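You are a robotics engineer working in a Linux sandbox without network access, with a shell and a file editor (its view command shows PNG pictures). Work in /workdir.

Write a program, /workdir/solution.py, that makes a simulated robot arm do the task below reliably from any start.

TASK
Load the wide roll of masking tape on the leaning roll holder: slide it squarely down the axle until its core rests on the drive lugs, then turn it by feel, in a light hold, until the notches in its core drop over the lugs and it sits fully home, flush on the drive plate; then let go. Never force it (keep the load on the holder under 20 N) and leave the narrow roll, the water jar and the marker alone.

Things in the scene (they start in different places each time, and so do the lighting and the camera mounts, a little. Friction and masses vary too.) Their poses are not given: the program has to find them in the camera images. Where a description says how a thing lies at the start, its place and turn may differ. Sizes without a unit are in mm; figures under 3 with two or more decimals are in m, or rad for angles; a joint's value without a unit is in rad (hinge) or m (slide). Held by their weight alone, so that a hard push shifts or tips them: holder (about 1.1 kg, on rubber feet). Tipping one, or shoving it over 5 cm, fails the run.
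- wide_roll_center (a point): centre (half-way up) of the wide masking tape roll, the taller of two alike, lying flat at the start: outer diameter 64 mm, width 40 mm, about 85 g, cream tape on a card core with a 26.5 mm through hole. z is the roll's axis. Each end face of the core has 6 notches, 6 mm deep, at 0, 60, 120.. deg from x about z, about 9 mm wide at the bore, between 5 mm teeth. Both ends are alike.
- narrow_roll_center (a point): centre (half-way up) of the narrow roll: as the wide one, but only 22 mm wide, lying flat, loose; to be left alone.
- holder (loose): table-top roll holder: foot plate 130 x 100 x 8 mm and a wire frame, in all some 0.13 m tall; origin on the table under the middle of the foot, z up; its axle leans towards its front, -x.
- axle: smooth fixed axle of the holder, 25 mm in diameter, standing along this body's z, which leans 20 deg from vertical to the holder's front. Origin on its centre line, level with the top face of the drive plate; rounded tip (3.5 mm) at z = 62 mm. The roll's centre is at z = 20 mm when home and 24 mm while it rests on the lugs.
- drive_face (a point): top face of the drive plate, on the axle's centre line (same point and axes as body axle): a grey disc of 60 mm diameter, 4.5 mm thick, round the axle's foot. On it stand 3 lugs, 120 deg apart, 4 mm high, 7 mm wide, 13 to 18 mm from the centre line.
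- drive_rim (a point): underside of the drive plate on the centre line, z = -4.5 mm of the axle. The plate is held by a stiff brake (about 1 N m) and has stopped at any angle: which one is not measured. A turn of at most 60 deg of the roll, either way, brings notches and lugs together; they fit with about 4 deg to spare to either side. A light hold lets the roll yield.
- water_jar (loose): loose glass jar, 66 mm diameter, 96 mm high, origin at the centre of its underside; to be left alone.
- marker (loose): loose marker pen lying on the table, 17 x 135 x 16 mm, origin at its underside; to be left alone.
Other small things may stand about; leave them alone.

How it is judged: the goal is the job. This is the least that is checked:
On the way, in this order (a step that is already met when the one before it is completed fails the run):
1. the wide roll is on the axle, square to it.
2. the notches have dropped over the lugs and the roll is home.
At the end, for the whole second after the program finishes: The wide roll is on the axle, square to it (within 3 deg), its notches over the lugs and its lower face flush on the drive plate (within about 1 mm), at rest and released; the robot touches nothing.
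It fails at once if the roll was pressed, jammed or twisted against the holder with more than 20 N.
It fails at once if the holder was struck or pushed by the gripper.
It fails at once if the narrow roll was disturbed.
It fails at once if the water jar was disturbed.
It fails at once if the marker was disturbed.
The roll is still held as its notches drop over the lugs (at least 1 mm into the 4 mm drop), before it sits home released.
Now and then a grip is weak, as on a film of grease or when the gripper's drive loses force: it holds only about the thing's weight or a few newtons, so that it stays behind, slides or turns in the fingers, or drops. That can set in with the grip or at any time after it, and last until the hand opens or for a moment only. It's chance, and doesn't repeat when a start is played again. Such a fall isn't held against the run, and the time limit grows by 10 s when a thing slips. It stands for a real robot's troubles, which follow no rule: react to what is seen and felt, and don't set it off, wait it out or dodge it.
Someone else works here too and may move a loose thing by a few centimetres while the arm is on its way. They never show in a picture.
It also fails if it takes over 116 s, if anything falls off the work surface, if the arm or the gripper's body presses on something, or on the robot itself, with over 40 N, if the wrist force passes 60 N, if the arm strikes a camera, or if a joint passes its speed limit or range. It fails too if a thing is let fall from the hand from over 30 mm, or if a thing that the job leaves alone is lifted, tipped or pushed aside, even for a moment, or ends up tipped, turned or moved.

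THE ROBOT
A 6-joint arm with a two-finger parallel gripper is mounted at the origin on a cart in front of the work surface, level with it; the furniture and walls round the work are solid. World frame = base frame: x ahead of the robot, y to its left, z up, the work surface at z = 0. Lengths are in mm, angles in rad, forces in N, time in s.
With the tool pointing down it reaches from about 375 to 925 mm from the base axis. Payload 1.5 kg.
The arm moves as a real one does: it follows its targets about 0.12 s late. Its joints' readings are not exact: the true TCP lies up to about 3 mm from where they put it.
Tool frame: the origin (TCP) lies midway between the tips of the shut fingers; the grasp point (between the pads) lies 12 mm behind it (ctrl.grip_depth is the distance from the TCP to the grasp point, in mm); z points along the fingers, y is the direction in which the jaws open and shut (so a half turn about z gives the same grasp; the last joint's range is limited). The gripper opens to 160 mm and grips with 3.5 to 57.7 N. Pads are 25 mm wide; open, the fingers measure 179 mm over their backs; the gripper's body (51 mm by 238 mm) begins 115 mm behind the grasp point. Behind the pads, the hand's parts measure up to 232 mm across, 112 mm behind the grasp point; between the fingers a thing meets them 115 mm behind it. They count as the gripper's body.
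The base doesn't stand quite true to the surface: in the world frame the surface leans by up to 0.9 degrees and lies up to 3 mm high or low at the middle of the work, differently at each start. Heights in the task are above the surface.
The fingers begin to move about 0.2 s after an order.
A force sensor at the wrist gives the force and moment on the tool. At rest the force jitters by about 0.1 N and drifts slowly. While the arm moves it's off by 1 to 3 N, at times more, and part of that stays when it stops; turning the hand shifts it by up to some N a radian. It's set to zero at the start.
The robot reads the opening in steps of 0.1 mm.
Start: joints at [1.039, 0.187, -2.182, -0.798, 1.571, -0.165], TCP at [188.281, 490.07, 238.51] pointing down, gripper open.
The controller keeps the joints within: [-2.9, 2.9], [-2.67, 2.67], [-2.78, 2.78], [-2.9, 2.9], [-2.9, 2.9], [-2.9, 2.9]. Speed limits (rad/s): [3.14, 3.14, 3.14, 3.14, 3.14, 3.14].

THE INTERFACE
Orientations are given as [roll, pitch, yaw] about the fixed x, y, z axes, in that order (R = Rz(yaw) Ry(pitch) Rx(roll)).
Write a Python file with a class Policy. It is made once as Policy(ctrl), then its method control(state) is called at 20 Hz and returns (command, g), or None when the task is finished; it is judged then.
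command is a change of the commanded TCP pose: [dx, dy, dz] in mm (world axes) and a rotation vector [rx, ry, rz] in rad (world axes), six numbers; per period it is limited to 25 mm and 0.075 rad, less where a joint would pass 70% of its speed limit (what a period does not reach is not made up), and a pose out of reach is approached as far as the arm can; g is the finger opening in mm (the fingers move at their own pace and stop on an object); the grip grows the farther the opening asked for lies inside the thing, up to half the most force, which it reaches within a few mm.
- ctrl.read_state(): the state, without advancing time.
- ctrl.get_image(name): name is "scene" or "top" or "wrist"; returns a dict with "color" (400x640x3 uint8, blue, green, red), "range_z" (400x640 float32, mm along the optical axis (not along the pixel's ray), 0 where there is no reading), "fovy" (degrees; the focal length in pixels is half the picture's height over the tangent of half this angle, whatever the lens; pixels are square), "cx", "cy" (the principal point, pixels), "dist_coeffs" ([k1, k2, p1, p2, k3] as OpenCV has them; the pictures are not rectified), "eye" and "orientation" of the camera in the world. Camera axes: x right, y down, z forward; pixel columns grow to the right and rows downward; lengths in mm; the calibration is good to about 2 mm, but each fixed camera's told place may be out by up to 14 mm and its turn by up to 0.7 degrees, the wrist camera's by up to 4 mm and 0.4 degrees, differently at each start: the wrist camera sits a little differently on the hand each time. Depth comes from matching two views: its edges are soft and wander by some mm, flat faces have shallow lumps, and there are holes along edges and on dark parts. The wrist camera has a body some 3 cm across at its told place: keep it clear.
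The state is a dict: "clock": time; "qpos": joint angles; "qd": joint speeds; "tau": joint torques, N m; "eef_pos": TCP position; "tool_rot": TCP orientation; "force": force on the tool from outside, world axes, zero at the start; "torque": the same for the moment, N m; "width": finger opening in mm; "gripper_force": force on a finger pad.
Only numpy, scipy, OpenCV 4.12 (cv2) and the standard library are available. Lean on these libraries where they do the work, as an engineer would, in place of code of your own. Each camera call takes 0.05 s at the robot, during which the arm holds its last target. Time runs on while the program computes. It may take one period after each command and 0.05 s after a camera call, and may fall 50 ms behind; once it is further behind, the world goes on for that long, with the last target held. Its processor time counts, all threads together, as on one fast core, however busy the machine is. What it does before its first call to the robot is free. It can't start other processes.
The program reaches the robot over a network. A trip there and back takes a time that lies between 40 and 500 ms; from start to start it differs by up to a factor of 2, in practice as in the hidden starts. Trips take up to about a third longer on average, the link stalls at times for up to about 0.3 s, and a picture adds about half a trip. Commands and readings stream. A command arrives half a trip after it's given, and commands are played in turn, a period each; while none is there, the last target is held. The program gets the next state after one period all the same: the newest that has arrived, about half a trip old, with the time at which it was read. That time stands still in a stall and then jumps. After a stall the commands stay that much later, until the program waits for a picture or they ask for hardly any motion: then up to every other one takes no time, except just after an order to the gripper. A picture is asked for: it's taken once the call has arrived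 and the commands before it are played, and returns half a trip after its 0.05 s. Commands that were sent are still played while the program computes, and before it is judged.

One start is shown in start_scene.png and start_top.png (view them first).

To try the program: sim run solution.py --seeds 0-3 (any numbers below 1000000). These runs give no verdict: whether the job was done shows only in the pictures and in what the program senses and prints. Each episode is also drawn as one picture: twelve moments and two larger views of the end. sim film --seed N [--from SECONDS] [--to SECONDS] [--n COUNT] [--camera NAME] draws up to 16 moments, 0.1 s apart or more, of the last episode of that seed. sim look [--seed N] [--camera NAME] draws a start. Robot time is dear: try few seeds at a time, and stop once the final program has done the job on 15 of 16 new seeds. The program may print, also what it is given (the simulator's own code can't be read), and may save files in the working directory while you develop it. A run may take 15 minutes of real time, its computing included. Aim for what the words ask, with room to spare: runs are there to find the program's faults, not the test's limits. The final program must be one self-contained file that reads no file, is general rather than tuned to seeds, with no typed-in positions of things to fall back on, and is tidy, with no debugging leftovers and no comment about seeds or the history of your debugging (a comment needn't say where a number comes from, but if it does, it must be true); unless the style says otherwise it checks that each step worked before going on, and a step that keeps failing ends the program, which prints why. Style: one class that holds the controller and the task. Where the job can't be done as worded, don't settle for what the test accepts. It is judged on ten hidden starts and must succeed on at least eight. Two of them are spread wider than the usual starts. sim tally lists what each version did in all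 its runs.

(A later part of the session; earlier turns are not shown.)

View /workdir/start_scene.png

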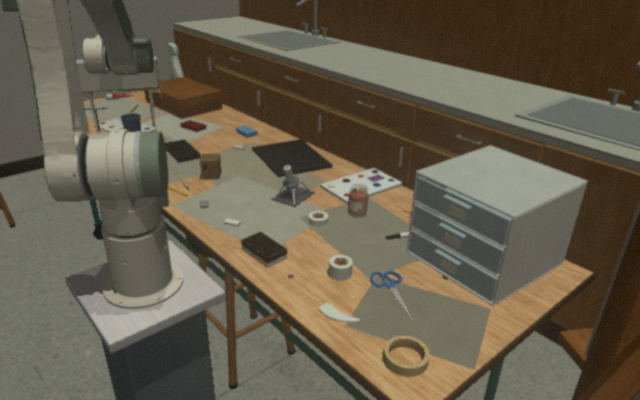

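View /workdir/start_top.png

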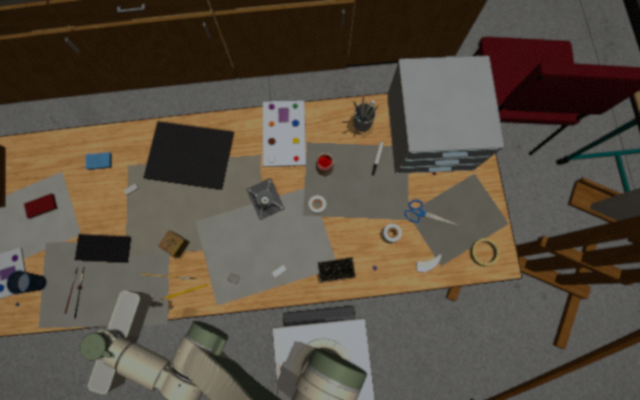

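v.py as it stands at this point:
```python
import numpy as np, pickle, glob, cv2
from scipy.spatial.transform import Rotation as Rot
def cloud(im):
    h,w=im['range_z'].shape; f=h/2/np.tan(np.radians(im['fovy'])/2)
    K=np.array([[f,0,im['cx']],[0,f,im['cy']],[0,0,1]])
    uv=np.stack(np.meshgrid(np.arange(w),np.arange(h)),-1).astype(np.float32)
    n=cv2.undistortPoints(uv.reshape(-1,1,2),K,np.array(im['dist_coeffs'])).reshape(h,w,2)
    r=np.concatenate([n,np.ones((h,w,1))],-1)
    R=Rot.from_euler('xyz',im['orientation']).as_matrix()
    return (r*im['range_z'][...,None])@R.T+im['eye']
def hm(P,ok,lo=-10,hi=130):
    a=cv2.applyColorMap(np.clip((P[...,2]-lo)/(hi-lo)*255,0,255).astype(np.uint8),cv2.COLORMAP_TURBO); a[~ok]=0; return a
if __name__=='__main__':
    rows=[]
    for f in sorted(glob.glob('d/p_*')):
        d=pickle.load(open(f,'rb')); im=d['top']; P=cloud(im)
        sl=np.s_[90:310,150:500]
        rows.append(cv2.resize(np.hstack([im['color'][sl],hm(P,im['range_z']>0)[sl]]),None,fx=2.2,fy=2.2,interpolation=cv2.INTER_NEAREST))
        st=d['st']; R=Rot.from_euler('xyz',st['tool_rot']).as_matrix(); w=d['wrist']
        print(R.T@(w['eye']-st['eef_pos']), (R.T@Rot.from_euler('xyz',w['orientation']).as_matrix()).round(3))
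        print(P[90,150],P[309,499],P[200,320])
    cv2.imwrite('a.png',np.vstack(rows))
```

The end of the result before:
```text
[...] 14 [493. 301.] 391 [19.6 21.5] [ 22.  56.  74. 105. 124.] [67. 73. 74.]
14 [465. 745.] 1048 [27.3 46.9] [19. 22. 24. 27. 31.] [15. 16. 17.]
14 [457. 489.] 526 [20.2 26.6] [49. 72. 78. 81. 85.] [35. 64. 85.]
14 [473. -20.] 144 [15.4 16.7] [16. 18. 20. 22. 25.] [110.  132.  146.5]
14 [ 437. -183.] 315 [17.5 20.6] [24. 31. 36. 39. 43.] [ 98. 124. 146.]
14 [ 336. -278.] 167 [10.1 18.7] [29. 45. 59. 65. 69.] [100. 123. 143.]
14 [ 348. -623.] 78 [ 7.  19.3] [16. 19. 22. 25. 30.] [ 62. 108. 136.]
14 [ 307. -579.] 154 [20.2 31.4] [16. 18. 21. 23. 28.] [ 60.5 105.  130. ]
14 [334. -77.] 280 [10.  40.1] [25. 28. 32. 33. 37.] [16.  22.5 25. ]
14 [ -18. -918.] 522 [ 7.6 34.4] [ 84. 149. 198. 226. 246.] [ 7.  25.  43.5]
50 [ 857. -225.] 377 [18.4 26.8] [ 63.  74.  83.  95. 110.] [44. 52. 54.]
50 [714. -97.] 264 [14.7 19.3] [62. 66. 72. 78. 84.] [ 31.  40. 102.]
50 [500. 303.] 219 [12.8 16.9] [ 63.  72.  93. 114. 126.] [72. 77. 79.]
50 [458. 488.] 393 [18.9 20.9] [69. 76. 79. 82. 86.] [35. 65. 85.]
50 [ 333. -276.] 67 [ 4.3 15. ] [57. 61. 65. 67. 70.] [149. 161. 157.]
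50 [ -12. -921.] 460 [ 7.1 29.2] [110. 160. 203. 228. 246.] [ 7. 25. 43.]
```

```bash
cd /workdir; cat > probe2.py <<'E'
import numpy as np, pickle, cv2
from scipy import ndimage as ni
from scipy.spatial.transform import Rotation as Rot
def cloud(im):
    h,w=im['range_z'].shape; f=h/2/np.tan(np.radians(im['fovy'])/2)
    K=np.array([[f,0,im['cx']],[0,f,im['cy']],[0,0,1]])
    uv=np.stack(np.meshgrid(np.arange(w),np.arange(h)),-1).astype(np.float32)
    n=cv2.undistortPoints(uv.reshape(-1,1,2),K,np.array(im['dist_coeffs'])).reshape(h,w,2)
    r=np.concatenate([n,np.ones((h,w,1))],-1)
    R=Rot.from_euler('xyz',im['orientation']).as_matrix()
    return (r*im['range_z'][...,None])@R.T+im['eye']
def down(y): return Rot.from_euler('xyz',[np.pi,0,y])
class Policy:
    def __init__(s,c):
        s.c=c; s.st=c.read_state(); s.p=s.st['eef_pos'].copy(); s.R=Rot.from_euler('xyz',s.st['tool_rot']); s.g=100; s.log=[]; s.ims=[]; s.gen=s.run(); s.tag=''
    def control(s,st):
        s.st=st; p,R=s.p.copy(),s.R
        try: next(s.gen)
        except StopIteration:
            pickle.dump((s.log,s.ims),open('d/q.pkl','wb')); return None
        s.log.append(dict(st,p=s.p.copy(),R=s.R.as_rotvec(),g=s.g,tag=s.tag))
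        return np.r_[s.p-p,(s.R*R.inv()).as_rotvec()],s.g
    def move(s,p,R,v=250,w=0.7):
        p0,R0=s.p.copy(),s.R; rv=(R*R0.inv()).as_rotvec(); p=np.array(p,float)
        n=int(max(np.linalg.norm(p-p0)/v,np.linalg.norm(rv)/w)*20*1.3)+6
        for i in range(1,n+1):
            a=(1-np.cos(np.pi*i/n))/2; s.p=p0+a*(p-p0); s.R=Rot.from_rotvec(a*rv)*R0; yield
    def wait(s,t):
        for i in range(int(t*20)): yield
    def snap(s,n):
        yield from s.wait(1.0); im=s.c.get_image('wrist'); im['st']=st=s.c.read_state(); im['n']=n; s.ims.append(im)
        print(n,round(st['clock'],2),(st['eef_pos']-s.p).round(2),np.degrees((Rot.from_euler('xyz',st['tool_rot'])*s.R.inv()).as_rotvec()).round(2),st['force'].round(2),st['width'])
        return im
    def run(s):
        hp=np.array([566,126.]); rp=np.array([523,-220.])
        yield from s.move([*(hp+[-30,20]),230],down(0)); yield from s.snap('h0')
        yield from s.move([*(hp+[-30,20]),150],down(0)); yield from s.snap('h1')
        yield from s.move([*(hp+[-90,20]),150],Rot.from_rotvec([0,-.35,0])*down(0)); yield from s.snap('h2')
        yield from s.move([*(hp+[-90,20]),200],down(0))
        yield from s.move([*rp,160],down(0)); im=yield from s.snap('r0')
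        P=cloud(im); d=np.linalg.norm(P[...,:2]-rp,axis=-1); z0=np.median(P[...,2][(d<120)&(d>60)])
        rp=P[(d<60)&(abs(P[...,2]-z0-40)<4)][:,:2].mean(0); print(rp,z0)
        yield from s.move([*rp,70],down(0)); im=yield from s.snap('r1')
        yield from s.move([*rp,z0+12],down(0),v=80); im=yield from s.snap('r2')
        s.tag='close'
        for g in [72,68,66,65,64.5,64,63.5,63,62.5,62,61,60,58,61,62,63,63.5,63.8,61]:
            s.g=g; yield from s.wait(1.0); print(g,s.st['width'],s.st['gripper_force'],s.st['force'].round(2))
        yield from s.snap('r3')
        s.tag='lift'
        yield from s.move([*rp,z0+40],down(0),v=80); im=yield from s.snap('r4')
        yield from s.move([*rp,z0+15],down(0),v=80)
        s.g=63.5; yield from s.wait(1.5)
        s.tag='press'
        for i in range(70): s.p[2]-=0.1; yield
        yield from s.wait(1.0)
        s.tag='twist'
        for i in range(50): s.R=Rot.from_rotvec([0,0,.005])*s.R; yield
        s.g=61; yield from s.wait(1.0); s.tag='carry'
        yield from s.move([*rp,200],down(0)); im=yield from s.snap('r5')
        yield from s.move([*(hp+[-90,20]),170],Rot.from_rotvec([0,-.35,0])*down(0)); yield from s.snap('h3')
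        yield from s.move([*(hp+[-100,20]),130],Rot.from_rotvec([0,-.35,0])*down(0)); yield from s.snap('h4')
E
sim run probe2.py --seeds 3
cat > v2.py <<'E'
from v import *
log,ims=pickle.load(open('d/q.pkl','rb'))
D={i['n']:i for i in ims}
for o,ns in (('a',['h0','h1','h2','h4']),('b',['r0','r1','r3','r5'])):
    cv2.imwrite(o+'.png',np.vstack([np.hstack([D[n]['color'],hm(cloud(D[n]),D[n]['range_z']>0,-10,{'h':170,'r':60}[n[0]] if n!='r5' else 250)]) for n in ns]))
E
python3 v2.py
```

View /workdir/a.png

View /workdir/b.png

```text
seed 3: ran (61.04 s, 0.11 s of it while the program computed)
  peaks (forces smoothed over 0.04 s; joint_speed as a share of its limit): {'wrist_N': 28.49, 'joint_speed': 0.58}; upsets: ['wide_roll was moved 25 mm at 11.1 s']
  printed:
    h0 4.17 [3.08 5.45 7.43] [-0.18 -1.08  0.01] [-0.32 -0.47 -0.52] 100.005
    h1 6.34 [3.17 5.47 7.68] [-0.18 -1.11  0.01] [ 0.17 -0.53 -0.54] 100.005
    h2 8.81 [3.24 5.48 7.77] [-0.17 -1.12 -0.05] [-0.01 -0.75 -0.76] 100.005
    r0 13.43 [3.13 5.52 7.44] [-0.17 -1.09  0.01] [-0.01 -0.44 -0.85] 100.005
    [ 516.4759624  -188.61479769] -2.43470371347496
    r1 15.72 [3.24 5.39 7.76] [-0.19 -1.11  0.01] [-0.21 -0.77 -0.71] 100.005
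    r2 18.44 [3.21 5.41 7.51] [-0.19 -1.1   0.01] [-0.14 -0.31 -0.38] 100.005
    72 71.98100000000001 0.0 [ 0.11 -0.62 -0.3 ]
    68 68.026 0.005096382685678691 [-0.12 -0.73 -0.43]
    66 65.99199999999999 0.14310022295831004 [ 0.04 -0.66 -0.56]
    65 64.975 0.2445822973459144 [-0.05 -0.66 -0.59]
    64.5 64.636 4.234383510192856 [-0.03 -0.64 -0.39]
    64 64.297 11.834609035560106 [ 0.06 -0.6  -0.35]
    63.5 63.958 21.895315837191447 [ 0.01 -0.45 -0.34]
    63 63.845 28.846632865415813 [ 0.05 -0.5  -0.53]
    62.5 63.845 28.846631529372644 [ 0.06 -0.56 -0.39]
    62 63.845 28.846632408613004 [ 0.02 -0.66 -0.4 ]
    61 63.845 28.846620821846045 [ 0.07 -0.54 -0.38]
    60 63.845 28.846623928088775 [ 0.06 -0.58 -0.46]
    58 63.845 28.846796641037145 [ 0.05 -0.64 -0.27]
    61 63.845 28.846574771378073 [ 0.04 -0.66 -0.33]
    62 63.845 28.846514139468127 [ 0.05 -0.57 -0.27]
    63 63.845 28.84668394097389 [-0.09 -0.72 -0.06]
    63.5 63.958 21.893799727931764 [-0.15 -0.66 -0.32]
    63.8 64.184 15.579872306393554 [ 0.12 -0.68 -0.25]
    61 63.845 28.846468777069276 [ 0.   -0.45 -0.2 ]
    r3 38.89 [3.19 5.33 7.53] [-0.2  -1.1   0.01] [ 0.03 -0.75 -0.19] 63.845
    r4 41.08 [3.   5.53 7.41] [-0.17 -1.07  0.01] [-0.33 -0.6  -1.19] 63.845
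    r5 54.08 [3.06 5.49 7.29] [-0.17 -1.07  0.01] [-0.03 -0.31 -1.29] 63.845
    h3 57.61 [3.12 5.46 7.46] [-0.17 -1.09 -0.06] [ 0.23 -0.53 -0.87] 63.845
    h4 59.53 [3.15 5.51 7.57] [-0.17 -1.1  -0.05] [-0.2  -0.58 -1.14] 63.845
seed 3 drawn, picture: /workdir/pics/film_5_3.png
1 run
```

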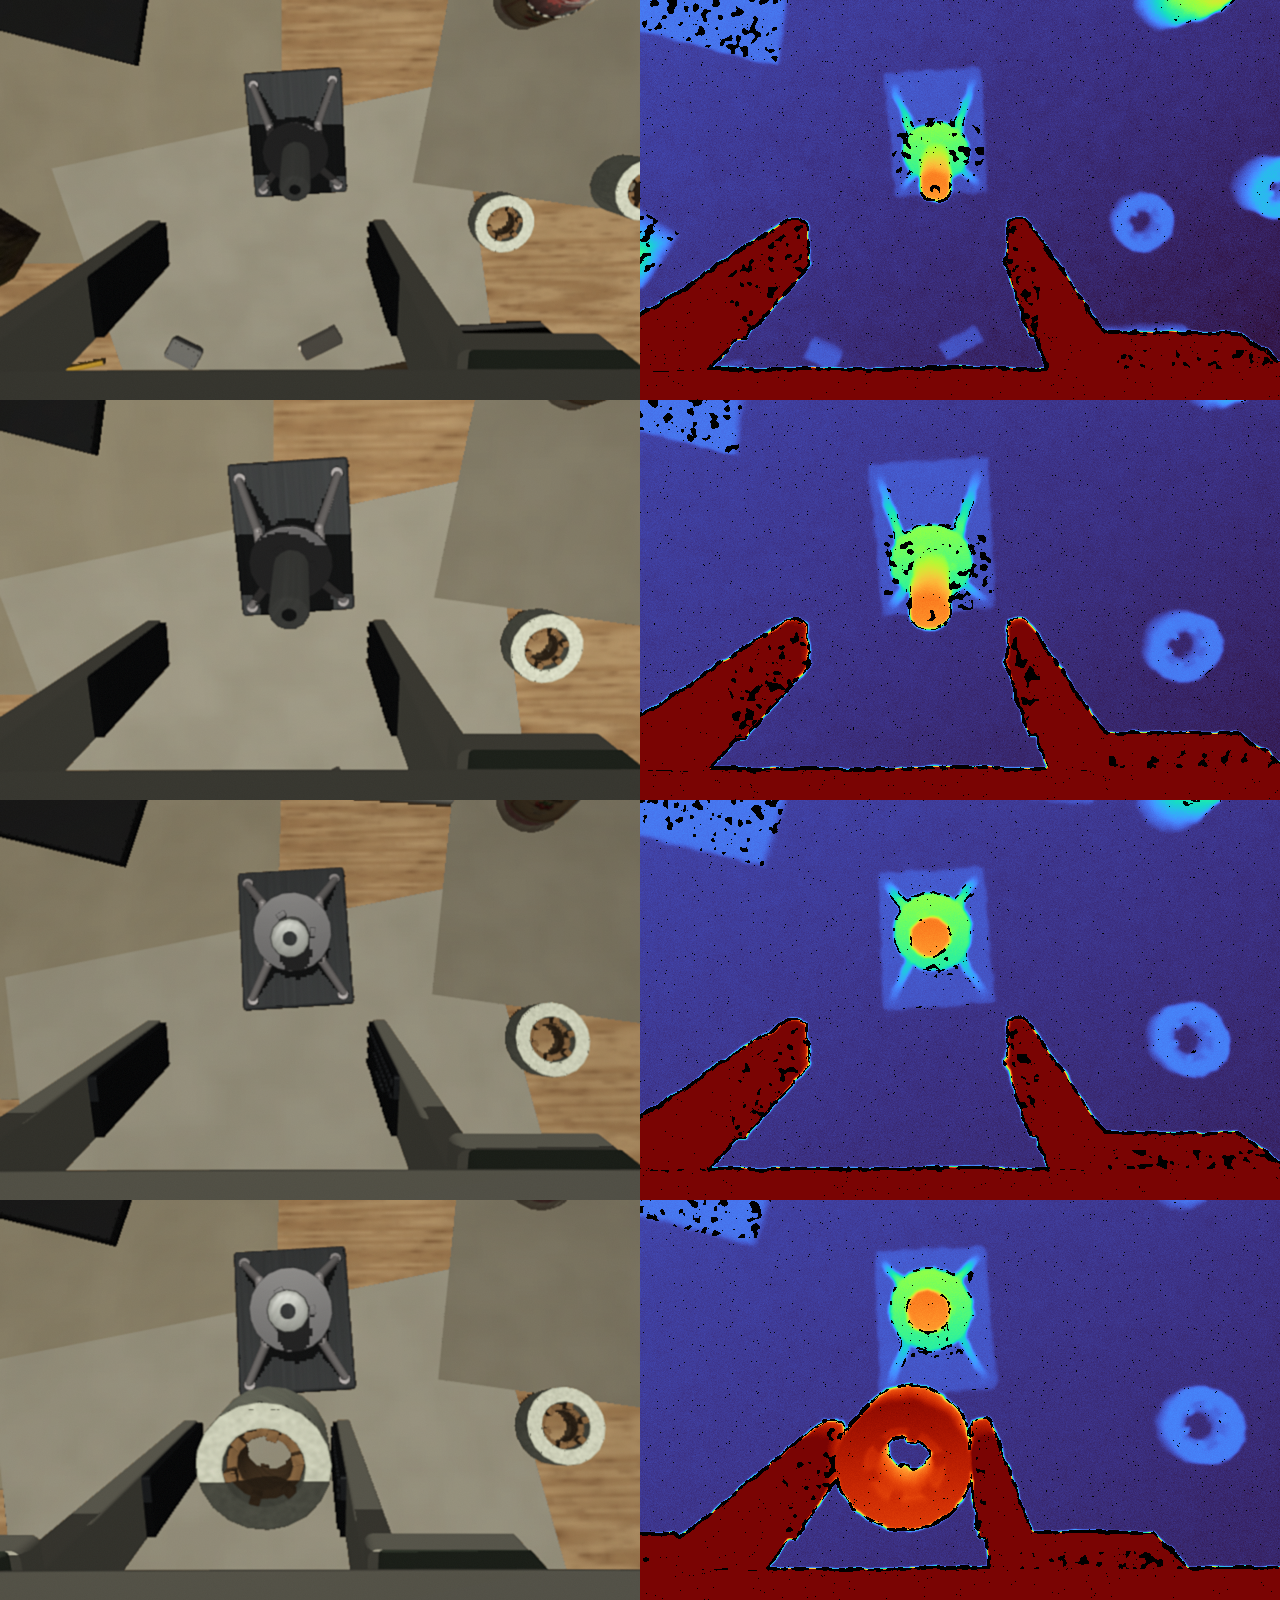

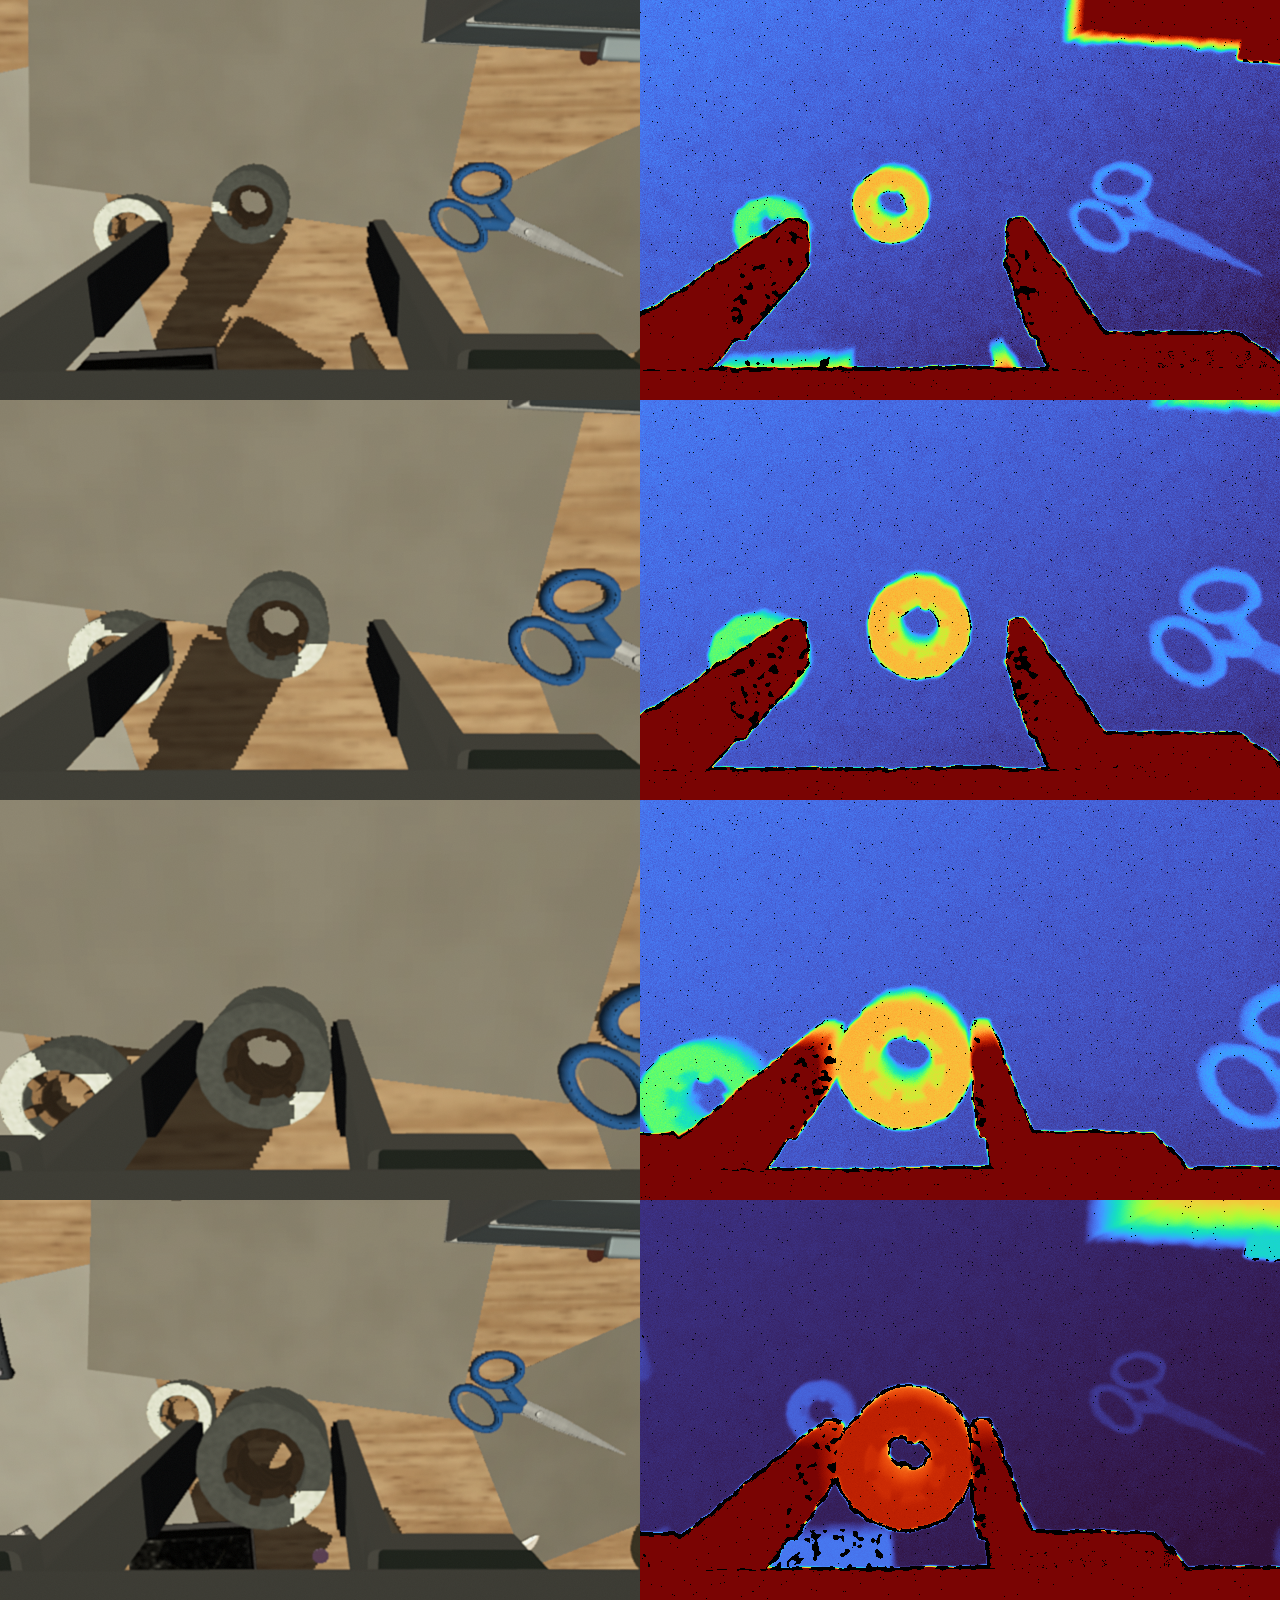

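```bash
cd /workdir; cp d/q.pkl d/q0.pkl; cat > v3.py <<'E'
from v import *
np.set_printoptions(suppress=True,linewidth=200)
log,ims=pickle.load(open('d/q0.pkl','rb'))
off=np.array([3.15,5.48,7.5])
for l in log[:30:2]: print(round(l['clock'],2),(l['eef_pos']).round(2),(l['p']+off).round(2),l['force'].round(2))
for i,l in enumerate(log):
    if l['tag'] in('press','twist') and i%2==0: print(l['tag'],round(l['clock'],2),(l['eef_pos']).round(2),(l['p']+off)[2].round(2),l['tool_rot'].round(4),l['force'].round(2),l['torque'].round(3),round(l['gripper_force'],1))
D={i['n']:i for i in ims}
rows=[]
for n,sl in (('h4',np.s_[40:200,215:375]),('h4',np.s_[180:340,185:345]),('h1',np.s_[85:245,215:375])):
    im=D[n]; P=cloud(im); R=Rot.from_euler('xyz',im['st']['tool_rot']).as_matrix(); Q=-(P-im['st']['eef_pos'])@R
    top=np.percentile(Q[sl][40:120,40:120,2][im['range_z'][sl][40:120,40:120]>0],97)
    rows.append(cv2.resize(np.hstack([im['color'][sl],hm(Q,im['range_z']>0,top-(25 if sl[0].start==180 else 80),top+5)[sl]]),None,fx=4,fy=4,interpolation=cv2.INTER_NEAREST))
cv2.imwrite('a.png',np.vstack(rows))
E
python3 v3.py
```

View /workdir/a.png

View /workdir/pics/film_5_3.png

```text
0.0 [185.17 484.61 231.06] [188.59 489.82 238.55] [0. 0. 0.]
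0.0 [185.17 484.61 231.06] [190.8  487.7  238.55] [0. 0. 0.]
0.07 [185.05 484.45 230.86] [195.17 483.47 238.53] [-0.3  -0.25 -0.54]
0.16 [185.14 484.57 231.01] [201.67 477.2  238.52] [-0.3   0.15 -0.06]
0.28 [185.08 484.46 230.89] [210.2  468.96 238.49] [-0.76  0.21 -0.58]
0.38 [187.35 484.43 232.68] [220.67 458.86 238.46] [-0.78 -0.04 -1.42]
0.47 [192.54 483.26 235.89] [232.94 447.02 238.42] [ 0.44 -1.18  0.01]
0.57 [197.01 479.83 237.01] [246.84 433.6  238.38] [-1.15  0.19  0.12]
0.68 [205.26 472.54 237.63] [262.22 418.76 238.33] [-0.5   0.25 -0.41]
0.76 [212.49 465.93 237.92] [278.88 402.68 238.28] [-0.89 -0.03 -0.63]
0.85 [220.55 458.43 238.15] [296.6  385.57 238.23] [-0.97  1.36 -0.97]
0.96 [232.18 447.84 238.47] [315.17 367.65 238.17] [-0.33  0.59 -0.55]
1.07 [246.83 433.44 238.35] [334.35 349.14 238.12] [-0.27  0.31 -1.07]
1.12 [255.58 424.97 238.36] [353.9  330.28 238.06] [-0.26 -0.03 -1.32]
1.25 [275.95 405.39 238.44] [373.57 311.29 238.  ] [-0.69 -0.28 -0.23]
press 43.35 [ 519.7  -183.2    20.07] 19.87 [ 3.1384 -0.0192  0.0002] [-0.07 -0.26 -1.31] [-0.008  0.04   0.023] 21.9
press 43.4 [ 519.71 -183.21   20.07] 19.67 [ 3.1383 -0.0192  0.0002] [-0.12 -0.5  -1.17] [-0.014  0.063  0.003] 21.9
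press 43.48 [ 519.7  -183.2    20.07] 19.47 [ 3.1383 -0.0192  0.0002] [-0.03 -0.39 -1.21] [-0.029  0.058 -0.019] 21.9
press 43.64 [ 519.7  -183.2    20.07] 19.27 [ 3.1383 -0.0192  0.0002] [-0.2  -0.39 -1.32] [-0.032  0.06  -0.005] 21.9
press 43.75 [ 519.7  -183.21   20.07] 19.07 [ 3.1383 -0.0192  0.0002] [ 0.07 -0.17 -1.44] [-0.034  0.058 -0.011] 21.9
press 43.83 [ 519.71 -183.21   20.06] 18.87 [ 3.1383 -0.0192  0.0002] [-0.06 -0.57 -1.32] [-0.025  0.038  0.004] 21.9
press 43.92 [ 519.71 -183.21   19.9 ] 18.67 [ 3.1383 -0.0193  0.0002] [-0.12 -0.24 -1.26] [-0.025  0.05   0.005] 21.9
press 44.01 [ 519.6  -183.15   19.57] 18.47 [ 3.1384 -0.0191  0.0002] [-0.07 -0.32 -1.23] [-0.016  0.04  -0.007] 21.9
press 44.14 [ 519.5  -183.09   19.15] 18.27 [ 3.1386 -0.0188  0.0002] [-0.18 -0.27 -1.19] [-0.024  0.046  0.016] 21.9
press 44.23 [ 519.44 -183.06   18.91] 18.07 [ 3.1386 -0.0187  0.0002] [-0.23 -0.41 -1.21] [-0.033  0.031 -0.018] 21.9
press 44.33 [ 519.43 -183.05   18.77] 17.87 [ 3.1386 -0.0187  0.0002] [ 0.07 -0.36 -1.01] [-0.011  0.043 -0.019] 21.9
press 44.45 [ 519.37 -183.02   18.51] 17.67 [ 3.1387 -0.0186  0.0002] [-0.3  -0.47 -1.12] [-0.019  0.053  0.003] 21.9
press 44.53 [ 519.36 -183.01   18.33] 17.47 [ 3.1387 -0.0186  0.0002] [-0.16 -0.36 -1.17] [-0.019  0.046 -0.012] 21.9
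press 44.65 [ 519.52 -183.1    18.17] 17.27 [ 3.1385 -0.0189  0.0002] [-0.06 -0.28 -1.1 ] [-0.015  0.049  0.004] 21.9
press 44.75 [ 519.55 -183.12   17.98] 17.07 [ 3.1385 -0.0189  0.0002] [ 0.02 -0.39 -1.19] [-0.023  0.052  0.01 ] 21.9
press 44.85 [ 519.56 -183.13   17.78] 16.87 [ 3.1385 -0.0189  0.0002] [-0.25 -0.47 -1.3 ] [-0.009  0.02  -0.002] 21.9
press 44.92 [ 519.57 -183.13   17.64] 16.67 [ 3.1385 -0.0189  0.0002] [-0.08 -0.43 -1.4 ] [-0.014  0.046 -0.006] 21.9
press 45.01 [ 519.58 -183.14   17.48] 16.47 [ 3.1385 -0.019   0.0002] [-0.2  -0.37 -1.08] [-0.027  0.042  0.011] 21.9
press 45.12 [ 519.59 -183.14   17.25] 16.27 [ 3.1385 -0.019   0.0002] [-0.18 -0.38 -1.38] [-0.02   0.046 -0.006] 21.9
press 45.23 [ 519.62 -183.15   17.09] 16.07 [ 3.1384 -0.0191  0.0002] [-0.58 -0.31 -0.43] [0.035 0.119 0.005] 21.9
press 45.33 [ 519.8  -183.24   17.08] 15.87 [ 3.1381 -0.0197  0.0002] [-0.85  0.09  0.91] [0.106 0.23  0.004] 21.9
press 45.44 [ 519.96 -183.31   17.07] 15.67 [ 3.1379 -0.0202  0.0002] [-1.4   0.43  2.9 ] [ 0.215  0.385 -0.002] 21.9
press 45.54 [ 520.12 -183.38   17.06] 15.47 [ 3.1376 -0.0207  0.0003] [-2.31  0.49  5.62] [ 0.302  0.579 -0.001] 21.9
press 45.65 [ 520.3  -183.47   17.05] 15.27 [ 3.1373 -0.0213  0.0003] [-2.99  0.84  7.3 ] [ 0.392  0.732 -0.009] 22.0
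press 45.74 [ 520.46 -183.54   17.05] 15.07 [ 3.1371 -0.0218  0.0003] [-3.31  1.17  8.34] [0.429 0.78  0.009] 22.0
press 45.82 [ 520.58 -183.59   17.04] 14.87 [ 3.1369 -0.0222  0.0003] [-3.42  1.1   9.41] [0.496 0.858 0.002] 22.0
press 45.94 [ 520.8  -183.69   17.04] 14.67 [ 3.1366 -0.0229  0.0003] [-3.86  1.34 10.72] [ 0.575  0.951 -0.004] 22.0
press 46.02 [ 520.92 -183.75   17.03] 14.47 [ 3.1364 -0.0234  0.0003] [-3.96  1.35 11.47] [0.615 1.015 0.012] 22.0
press 46.07 [ 521.01 -183.79   17.03] 14.27 [ 3.1363 -0.0236  0.0003] [-4.28  1.4  12.22] [0.64  1.064 0.012] 22.0
press 46.23 [ 521.29 -183.92   17.03] 14.07 [ 3.1359 -0.0246  0.0004] [-4.64  1.48 14.15] [0.743 1.193 0.022] 22.1
press 46.33 [ 521.47 -184.     17.02] 13.87 [ 3.1356 -0.0251  0.0004] [-5.13  1.87 15.07] [0.783 1.265 0.009] 22.1
press 46.43 [ 521.65 -184.08   17.02] 13.67 [ 3.1354 -0.0257  0.0004] [-5.28  1.62 16.29] [0.829 1.329 0.013] 22.1
press 46.51 [ 521.78 -184.13   17.01] 13.47 [ 3.1352 -0.0261  0.0004] [-5.5   1.76 16.99] [0.873 1.375 0.013] 22.1
press 46.62 [ 521.97 -184.22   17.01] 13.27 [ 3.1349 -0.0267  0.0004] [-5.89  2.07 18.37] [0.916 1.486 0.017] 22.1
press 46.73 [ 522.17 -184.31   17.01] 13.07 [ 3.1346 -0.0274  0.0005] [-6.39  2.09 19.76] [0.982 1.574 0.01 ] 22.1
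press 46.83 [ 522.34 -184.39   17.01] 13.07 [ 3.1344 -0.0279  0.0005] [-6.48  2.26 20.76] [1.06  1.619 0.009] 22.2
press 46.92 [ 522.47 -184.46   16.94] 13.07 [ 3.1341 -0.0282 -0.    ] [-6.05  2.74 20.78] [ 0.962  1.563 -0.023] 22.3
press 47.03 [ 522.5  -184.47   16.91] 13.07 [ 3.1338 -0.0286 -0.    ] [-8.27  3.73 23.83] [ 1.215  2.019 -0.038] 22.3
press 47.12 [ 522.51 -184.48   16.89] 13.07 [ 3.1337 -0.0288 -0.    ] [-9.39  4.17 26.27] [ 1.373  2.361 -0.034] 22.3
press 47.25 [ 522.63 -184.48   16.75] 13.07 [ 3.1337 -0.0291  0.0006] [-8.38  3.87 25.  ] [1.27  2.083 0.06 ] 22.4
press 47.33 [ 522.63 -184.47   16.74] 13.07 [ 3.1336 -0.0292  0.0006] [-8.51  3.75 25.26] [1.273 2.139 0.042] 22.4
press 47.41 [ 522.63 -184.47   16.74] 13.07 [ 3.1336 -0.0292  0.0006] [-8.48  3.99 25.29] [1.283 2.127 0.043] 22.4
press 47.54 [ 522.64 -184.48   16.74] 13.07 [ 3.1336 -0.0292  0.0006] [-8.5   3.92 25.33] [1.293 2.142 0.048] 22.4
press 47.61 [ 522.64 -184.48   16.74] 13.07 [ 3.1336 -0.0292  0.0006] [-8.66  3.96 25.4 ] [1.28  2.151 0.036] 22.4
press 47.74 [ 522.63 -184.48   16.74] 13.07 [ 3.1336 -0.0292  0.0006] [-8.56  3.89 25.41] [1.288 2.138 0.064] 22.4
twist 47.85 [ 522.63 -184.48   16.74] 13.07 [ 3.1336 -0.0292  0.0006] [-8.43  3.8  25.23] [1.288 2.135 0.039] 22.4
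twist 47.95 [ 522.63 -184.48   16.74] 13.07 [ 3.1336 -0.0292  0.0006] [-8.54  3.88 25.3 ] [1.272 2.157 0.047] 22.4
twist 48.02 [ 522.63 -184.47   16.74] 13.07 [ 3.1336 -0.0292  0.0006] [-8.53  3.79 25.36] [1.292 2.136 0.054] 22.4
twist 48.15 [ 522.63 -184.47   16.74] 13.07 [ 3.1336 -0.0292  0.0006] [-8.65  3.99 25.28] [1.266 2.128 0.04 ] 22.4
twist 48.23 [ 522.74 -184.52   16.76] 13.07 [ 3.1335 -0.0294  0.003 ] [-6.29  2.94 22.66] [ 1.031  1.629 -0.071] 22.3
twist 48.32 [ 523.15 -184.72   16.79] 13.07 [ 3.1333 -0.03    0.0098] [-4.46  2.14 19.75] [ 0.784  1.134 -0.1  ] 22.3
twist 48.44 [ 523.52 -184.87   16.82] 13.07 [ 3.1329 -0.0304  0.0219] [-2.49  1.26 17.28] [ 0.538  0.69  -0.097] 22.3
twist 48.53 [ 523.69 -184.91   16.84] 13.07 [ 3.1327 -0.0307  0.0311] [-2.04  0.9  15.93] [ 0.46   0.498 -0.103] 22.3
twist 48.63 [ 523.82 -184.92   16.84] 13.07 [ 3.1325 -0.0308  0.0413] [-1.45  0.23 15.37] [ 0.398  0.359 -0.109] 22.3
twist 48.73 [ 523.91 -184.9    16.85] 13.07 [ 3.1323 -0.0309  0.0514] [-1.26  0.23 14.79] [ 0.314  0.255 -0.099] 22.3
twist 48.81 [ 523.96 -184.89   16.85] 13.07 [ 3.1322 -0.0309  0.0589] [-0.65  0.14 14.37] [ 0.301  0.208 -0.117] 22.3
twist 48.95 [ 524.04 -184.83   16.86] 13.07 [ 3.132  -0.031   0.0733] [-0.29 -0.12 13.63] [ 0.291  0.158 -0.109] 22.3
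twist 49.02 [ 524.08 -184.8    16.86] 13.07 [ 3.1319 -0.031   0.0808] [-0.08 -0.18 13.49] [ 0.275  0.115 -0.108] 22.3
twist 49.14 [ 524.13 -184.75   16.86] 13.07 [ 3.1317 -0.0311  0.0926] [ 0.12 -0.28 13.55] [ 0.267  0.121 -0.102] 22.3
twist 49.25 [ 524.17 -184.71   16.86] 13.07 [ 3.1315 -0.0311  0.1035] [-0.16 -0.39 13.58] [ 0.272  0.124 -0.1  ] 22.3
twist 49.35 [ 524.21 -184.66   16.86] 13.07 [ 3.1313 -0.0311  0.1136] [-0.24 -0.13 13.46] [ 0.285  0.104 -0.105] 22.3
twist 49.45 [ 524.24 -184.62   16.86] 13.07 [ 3.1312 -0.0311  0.1236] [-0.13  0.07 13.85] [ 0.257  0.105 -0.092] 22.3
twist 49.54 [ 524.26 -184.59   16.86] 13.07 [ 3.1311 -0.0311  0.1318] [-0.07 -0.01 13.66] [ 0.275  0.116 -0.111] 22.3
twist 49.63 [ 524.29 -184.55   16.86] 13.07 [ 3.1309 -0.0311  0.1406] [-0.13  0.   13.71] [ 0.294  0.118 -0.114] 22.3
twist 49.75 [ 524.33 -184.51   16.86] 13.07 [ 3.1308 -0.031   0.1523] [-0.13 -0.08 14.04] [ 0.297  0.147 -0.109] 22.3
twist 49.83 [ 524.35 -184.48   16.86] 13.07 [ 3.1306 -0.031   0.1607] [-0.25 -0.12 14.04] [ 0.283  0.153 -0.109] 22.3
twist 49.93 [ 524.39 -184.45   16.86] 13.07 [ 3.1305 -0.0309  0.1707] [-0.25 -0.11 14.33] [ 0.306  0.162 -0.112] 22.3
twist 50.05 [ 524.42 -184.41   16.86] 13.07 [ 3.1303 -0.0309  0.1825] [-0.51 -0.15 14.46] [ 0.291  0.183 -0.113] 22.3
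twist 50.14 [ 524.45 -184.39   16.86] 13.07 [ 3.1301 -0.0308  0.1917] [-0.28 -0.1  14.66] [ 0.308  0.19  -0.118] 22.3
twist 50.25 [ 524.48 -184.36   16.85] 13.07 [ 3.1301 -0.0309  0.2024] [-0.71  0.34 15.12] [ 0.336  0.197 -0.118] 22.3
twist 50.33 [ 524.49 -184.35   16.85] 13.07 [ 3.13   -0.0309  0.2099] [-0.61  0.28 15.26] [ 0.372  0.195 -0.133] 22.3
twist 50.4 [ 524.51 -184.35   16.85] 13.07 [ 3.1299 -0.0309  0.2174] [-0.58  0.4  15.48] [ 0.366  0.214 -0.13 ] 22.3
twist 50.55 [ 524.53 -184.35   16.85] 13.07 [ 3.1297 -0.0308  0.2323] [-0.58  0.53 15.82] [ 0.382  0.242 -0.135] 22.3
twist 50.63 [ 524.55 -184.36   16.84] 13.07 [ 3.1296 -0.0308  0.2407] [-0.45  0.51 16.  ] [ 0.385  0.251 -0.135] 22.3
twist 50.74 [ 524.56 -184.36   16.84] 13.07 [ 3.1295 -0.0308  0.248 ] [-0.67  0.62 16.17] [ 0.402  0.269 -0.148] 22.3
twist 50.84 [ 524.57 -184.36   16.84] 13.07 [ 3.1295 -0.0308  0.2495] [-0.67  0.71 16.25] [ 0.405  0.285 -0.151] 28.9
twist 50.96 [ 524.57 -184.36   16.85] 13.07 [ 3.1295 -0.0308  0.2499] [-0.85  0.78 16.52] [ 0.419  0.298 -0.149] 28.9
twist 51.03 [ 524.57 -184.36   16.85] 13.07 [ 3.1295 -0.0308  0.2499] [-0.97  0.82 16.45] [ 0.431  0.289 -0.141] 28.9
twist 51.08 [ 524.57 -184.36   16.85] 13.07 [ 3.1295 -0.0308  0.2499] [-0.82  0.66 16.39] [ 0.427  0.295 -0.151] 28.9
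twist 51.24 [ 524.57 -184.36   16.85] 13.07 [ 3.1295 -0.0308  0.2499] [-0.75  0.81 16.51] [ 0.431  0.318 -0.15 ] 28.9
```

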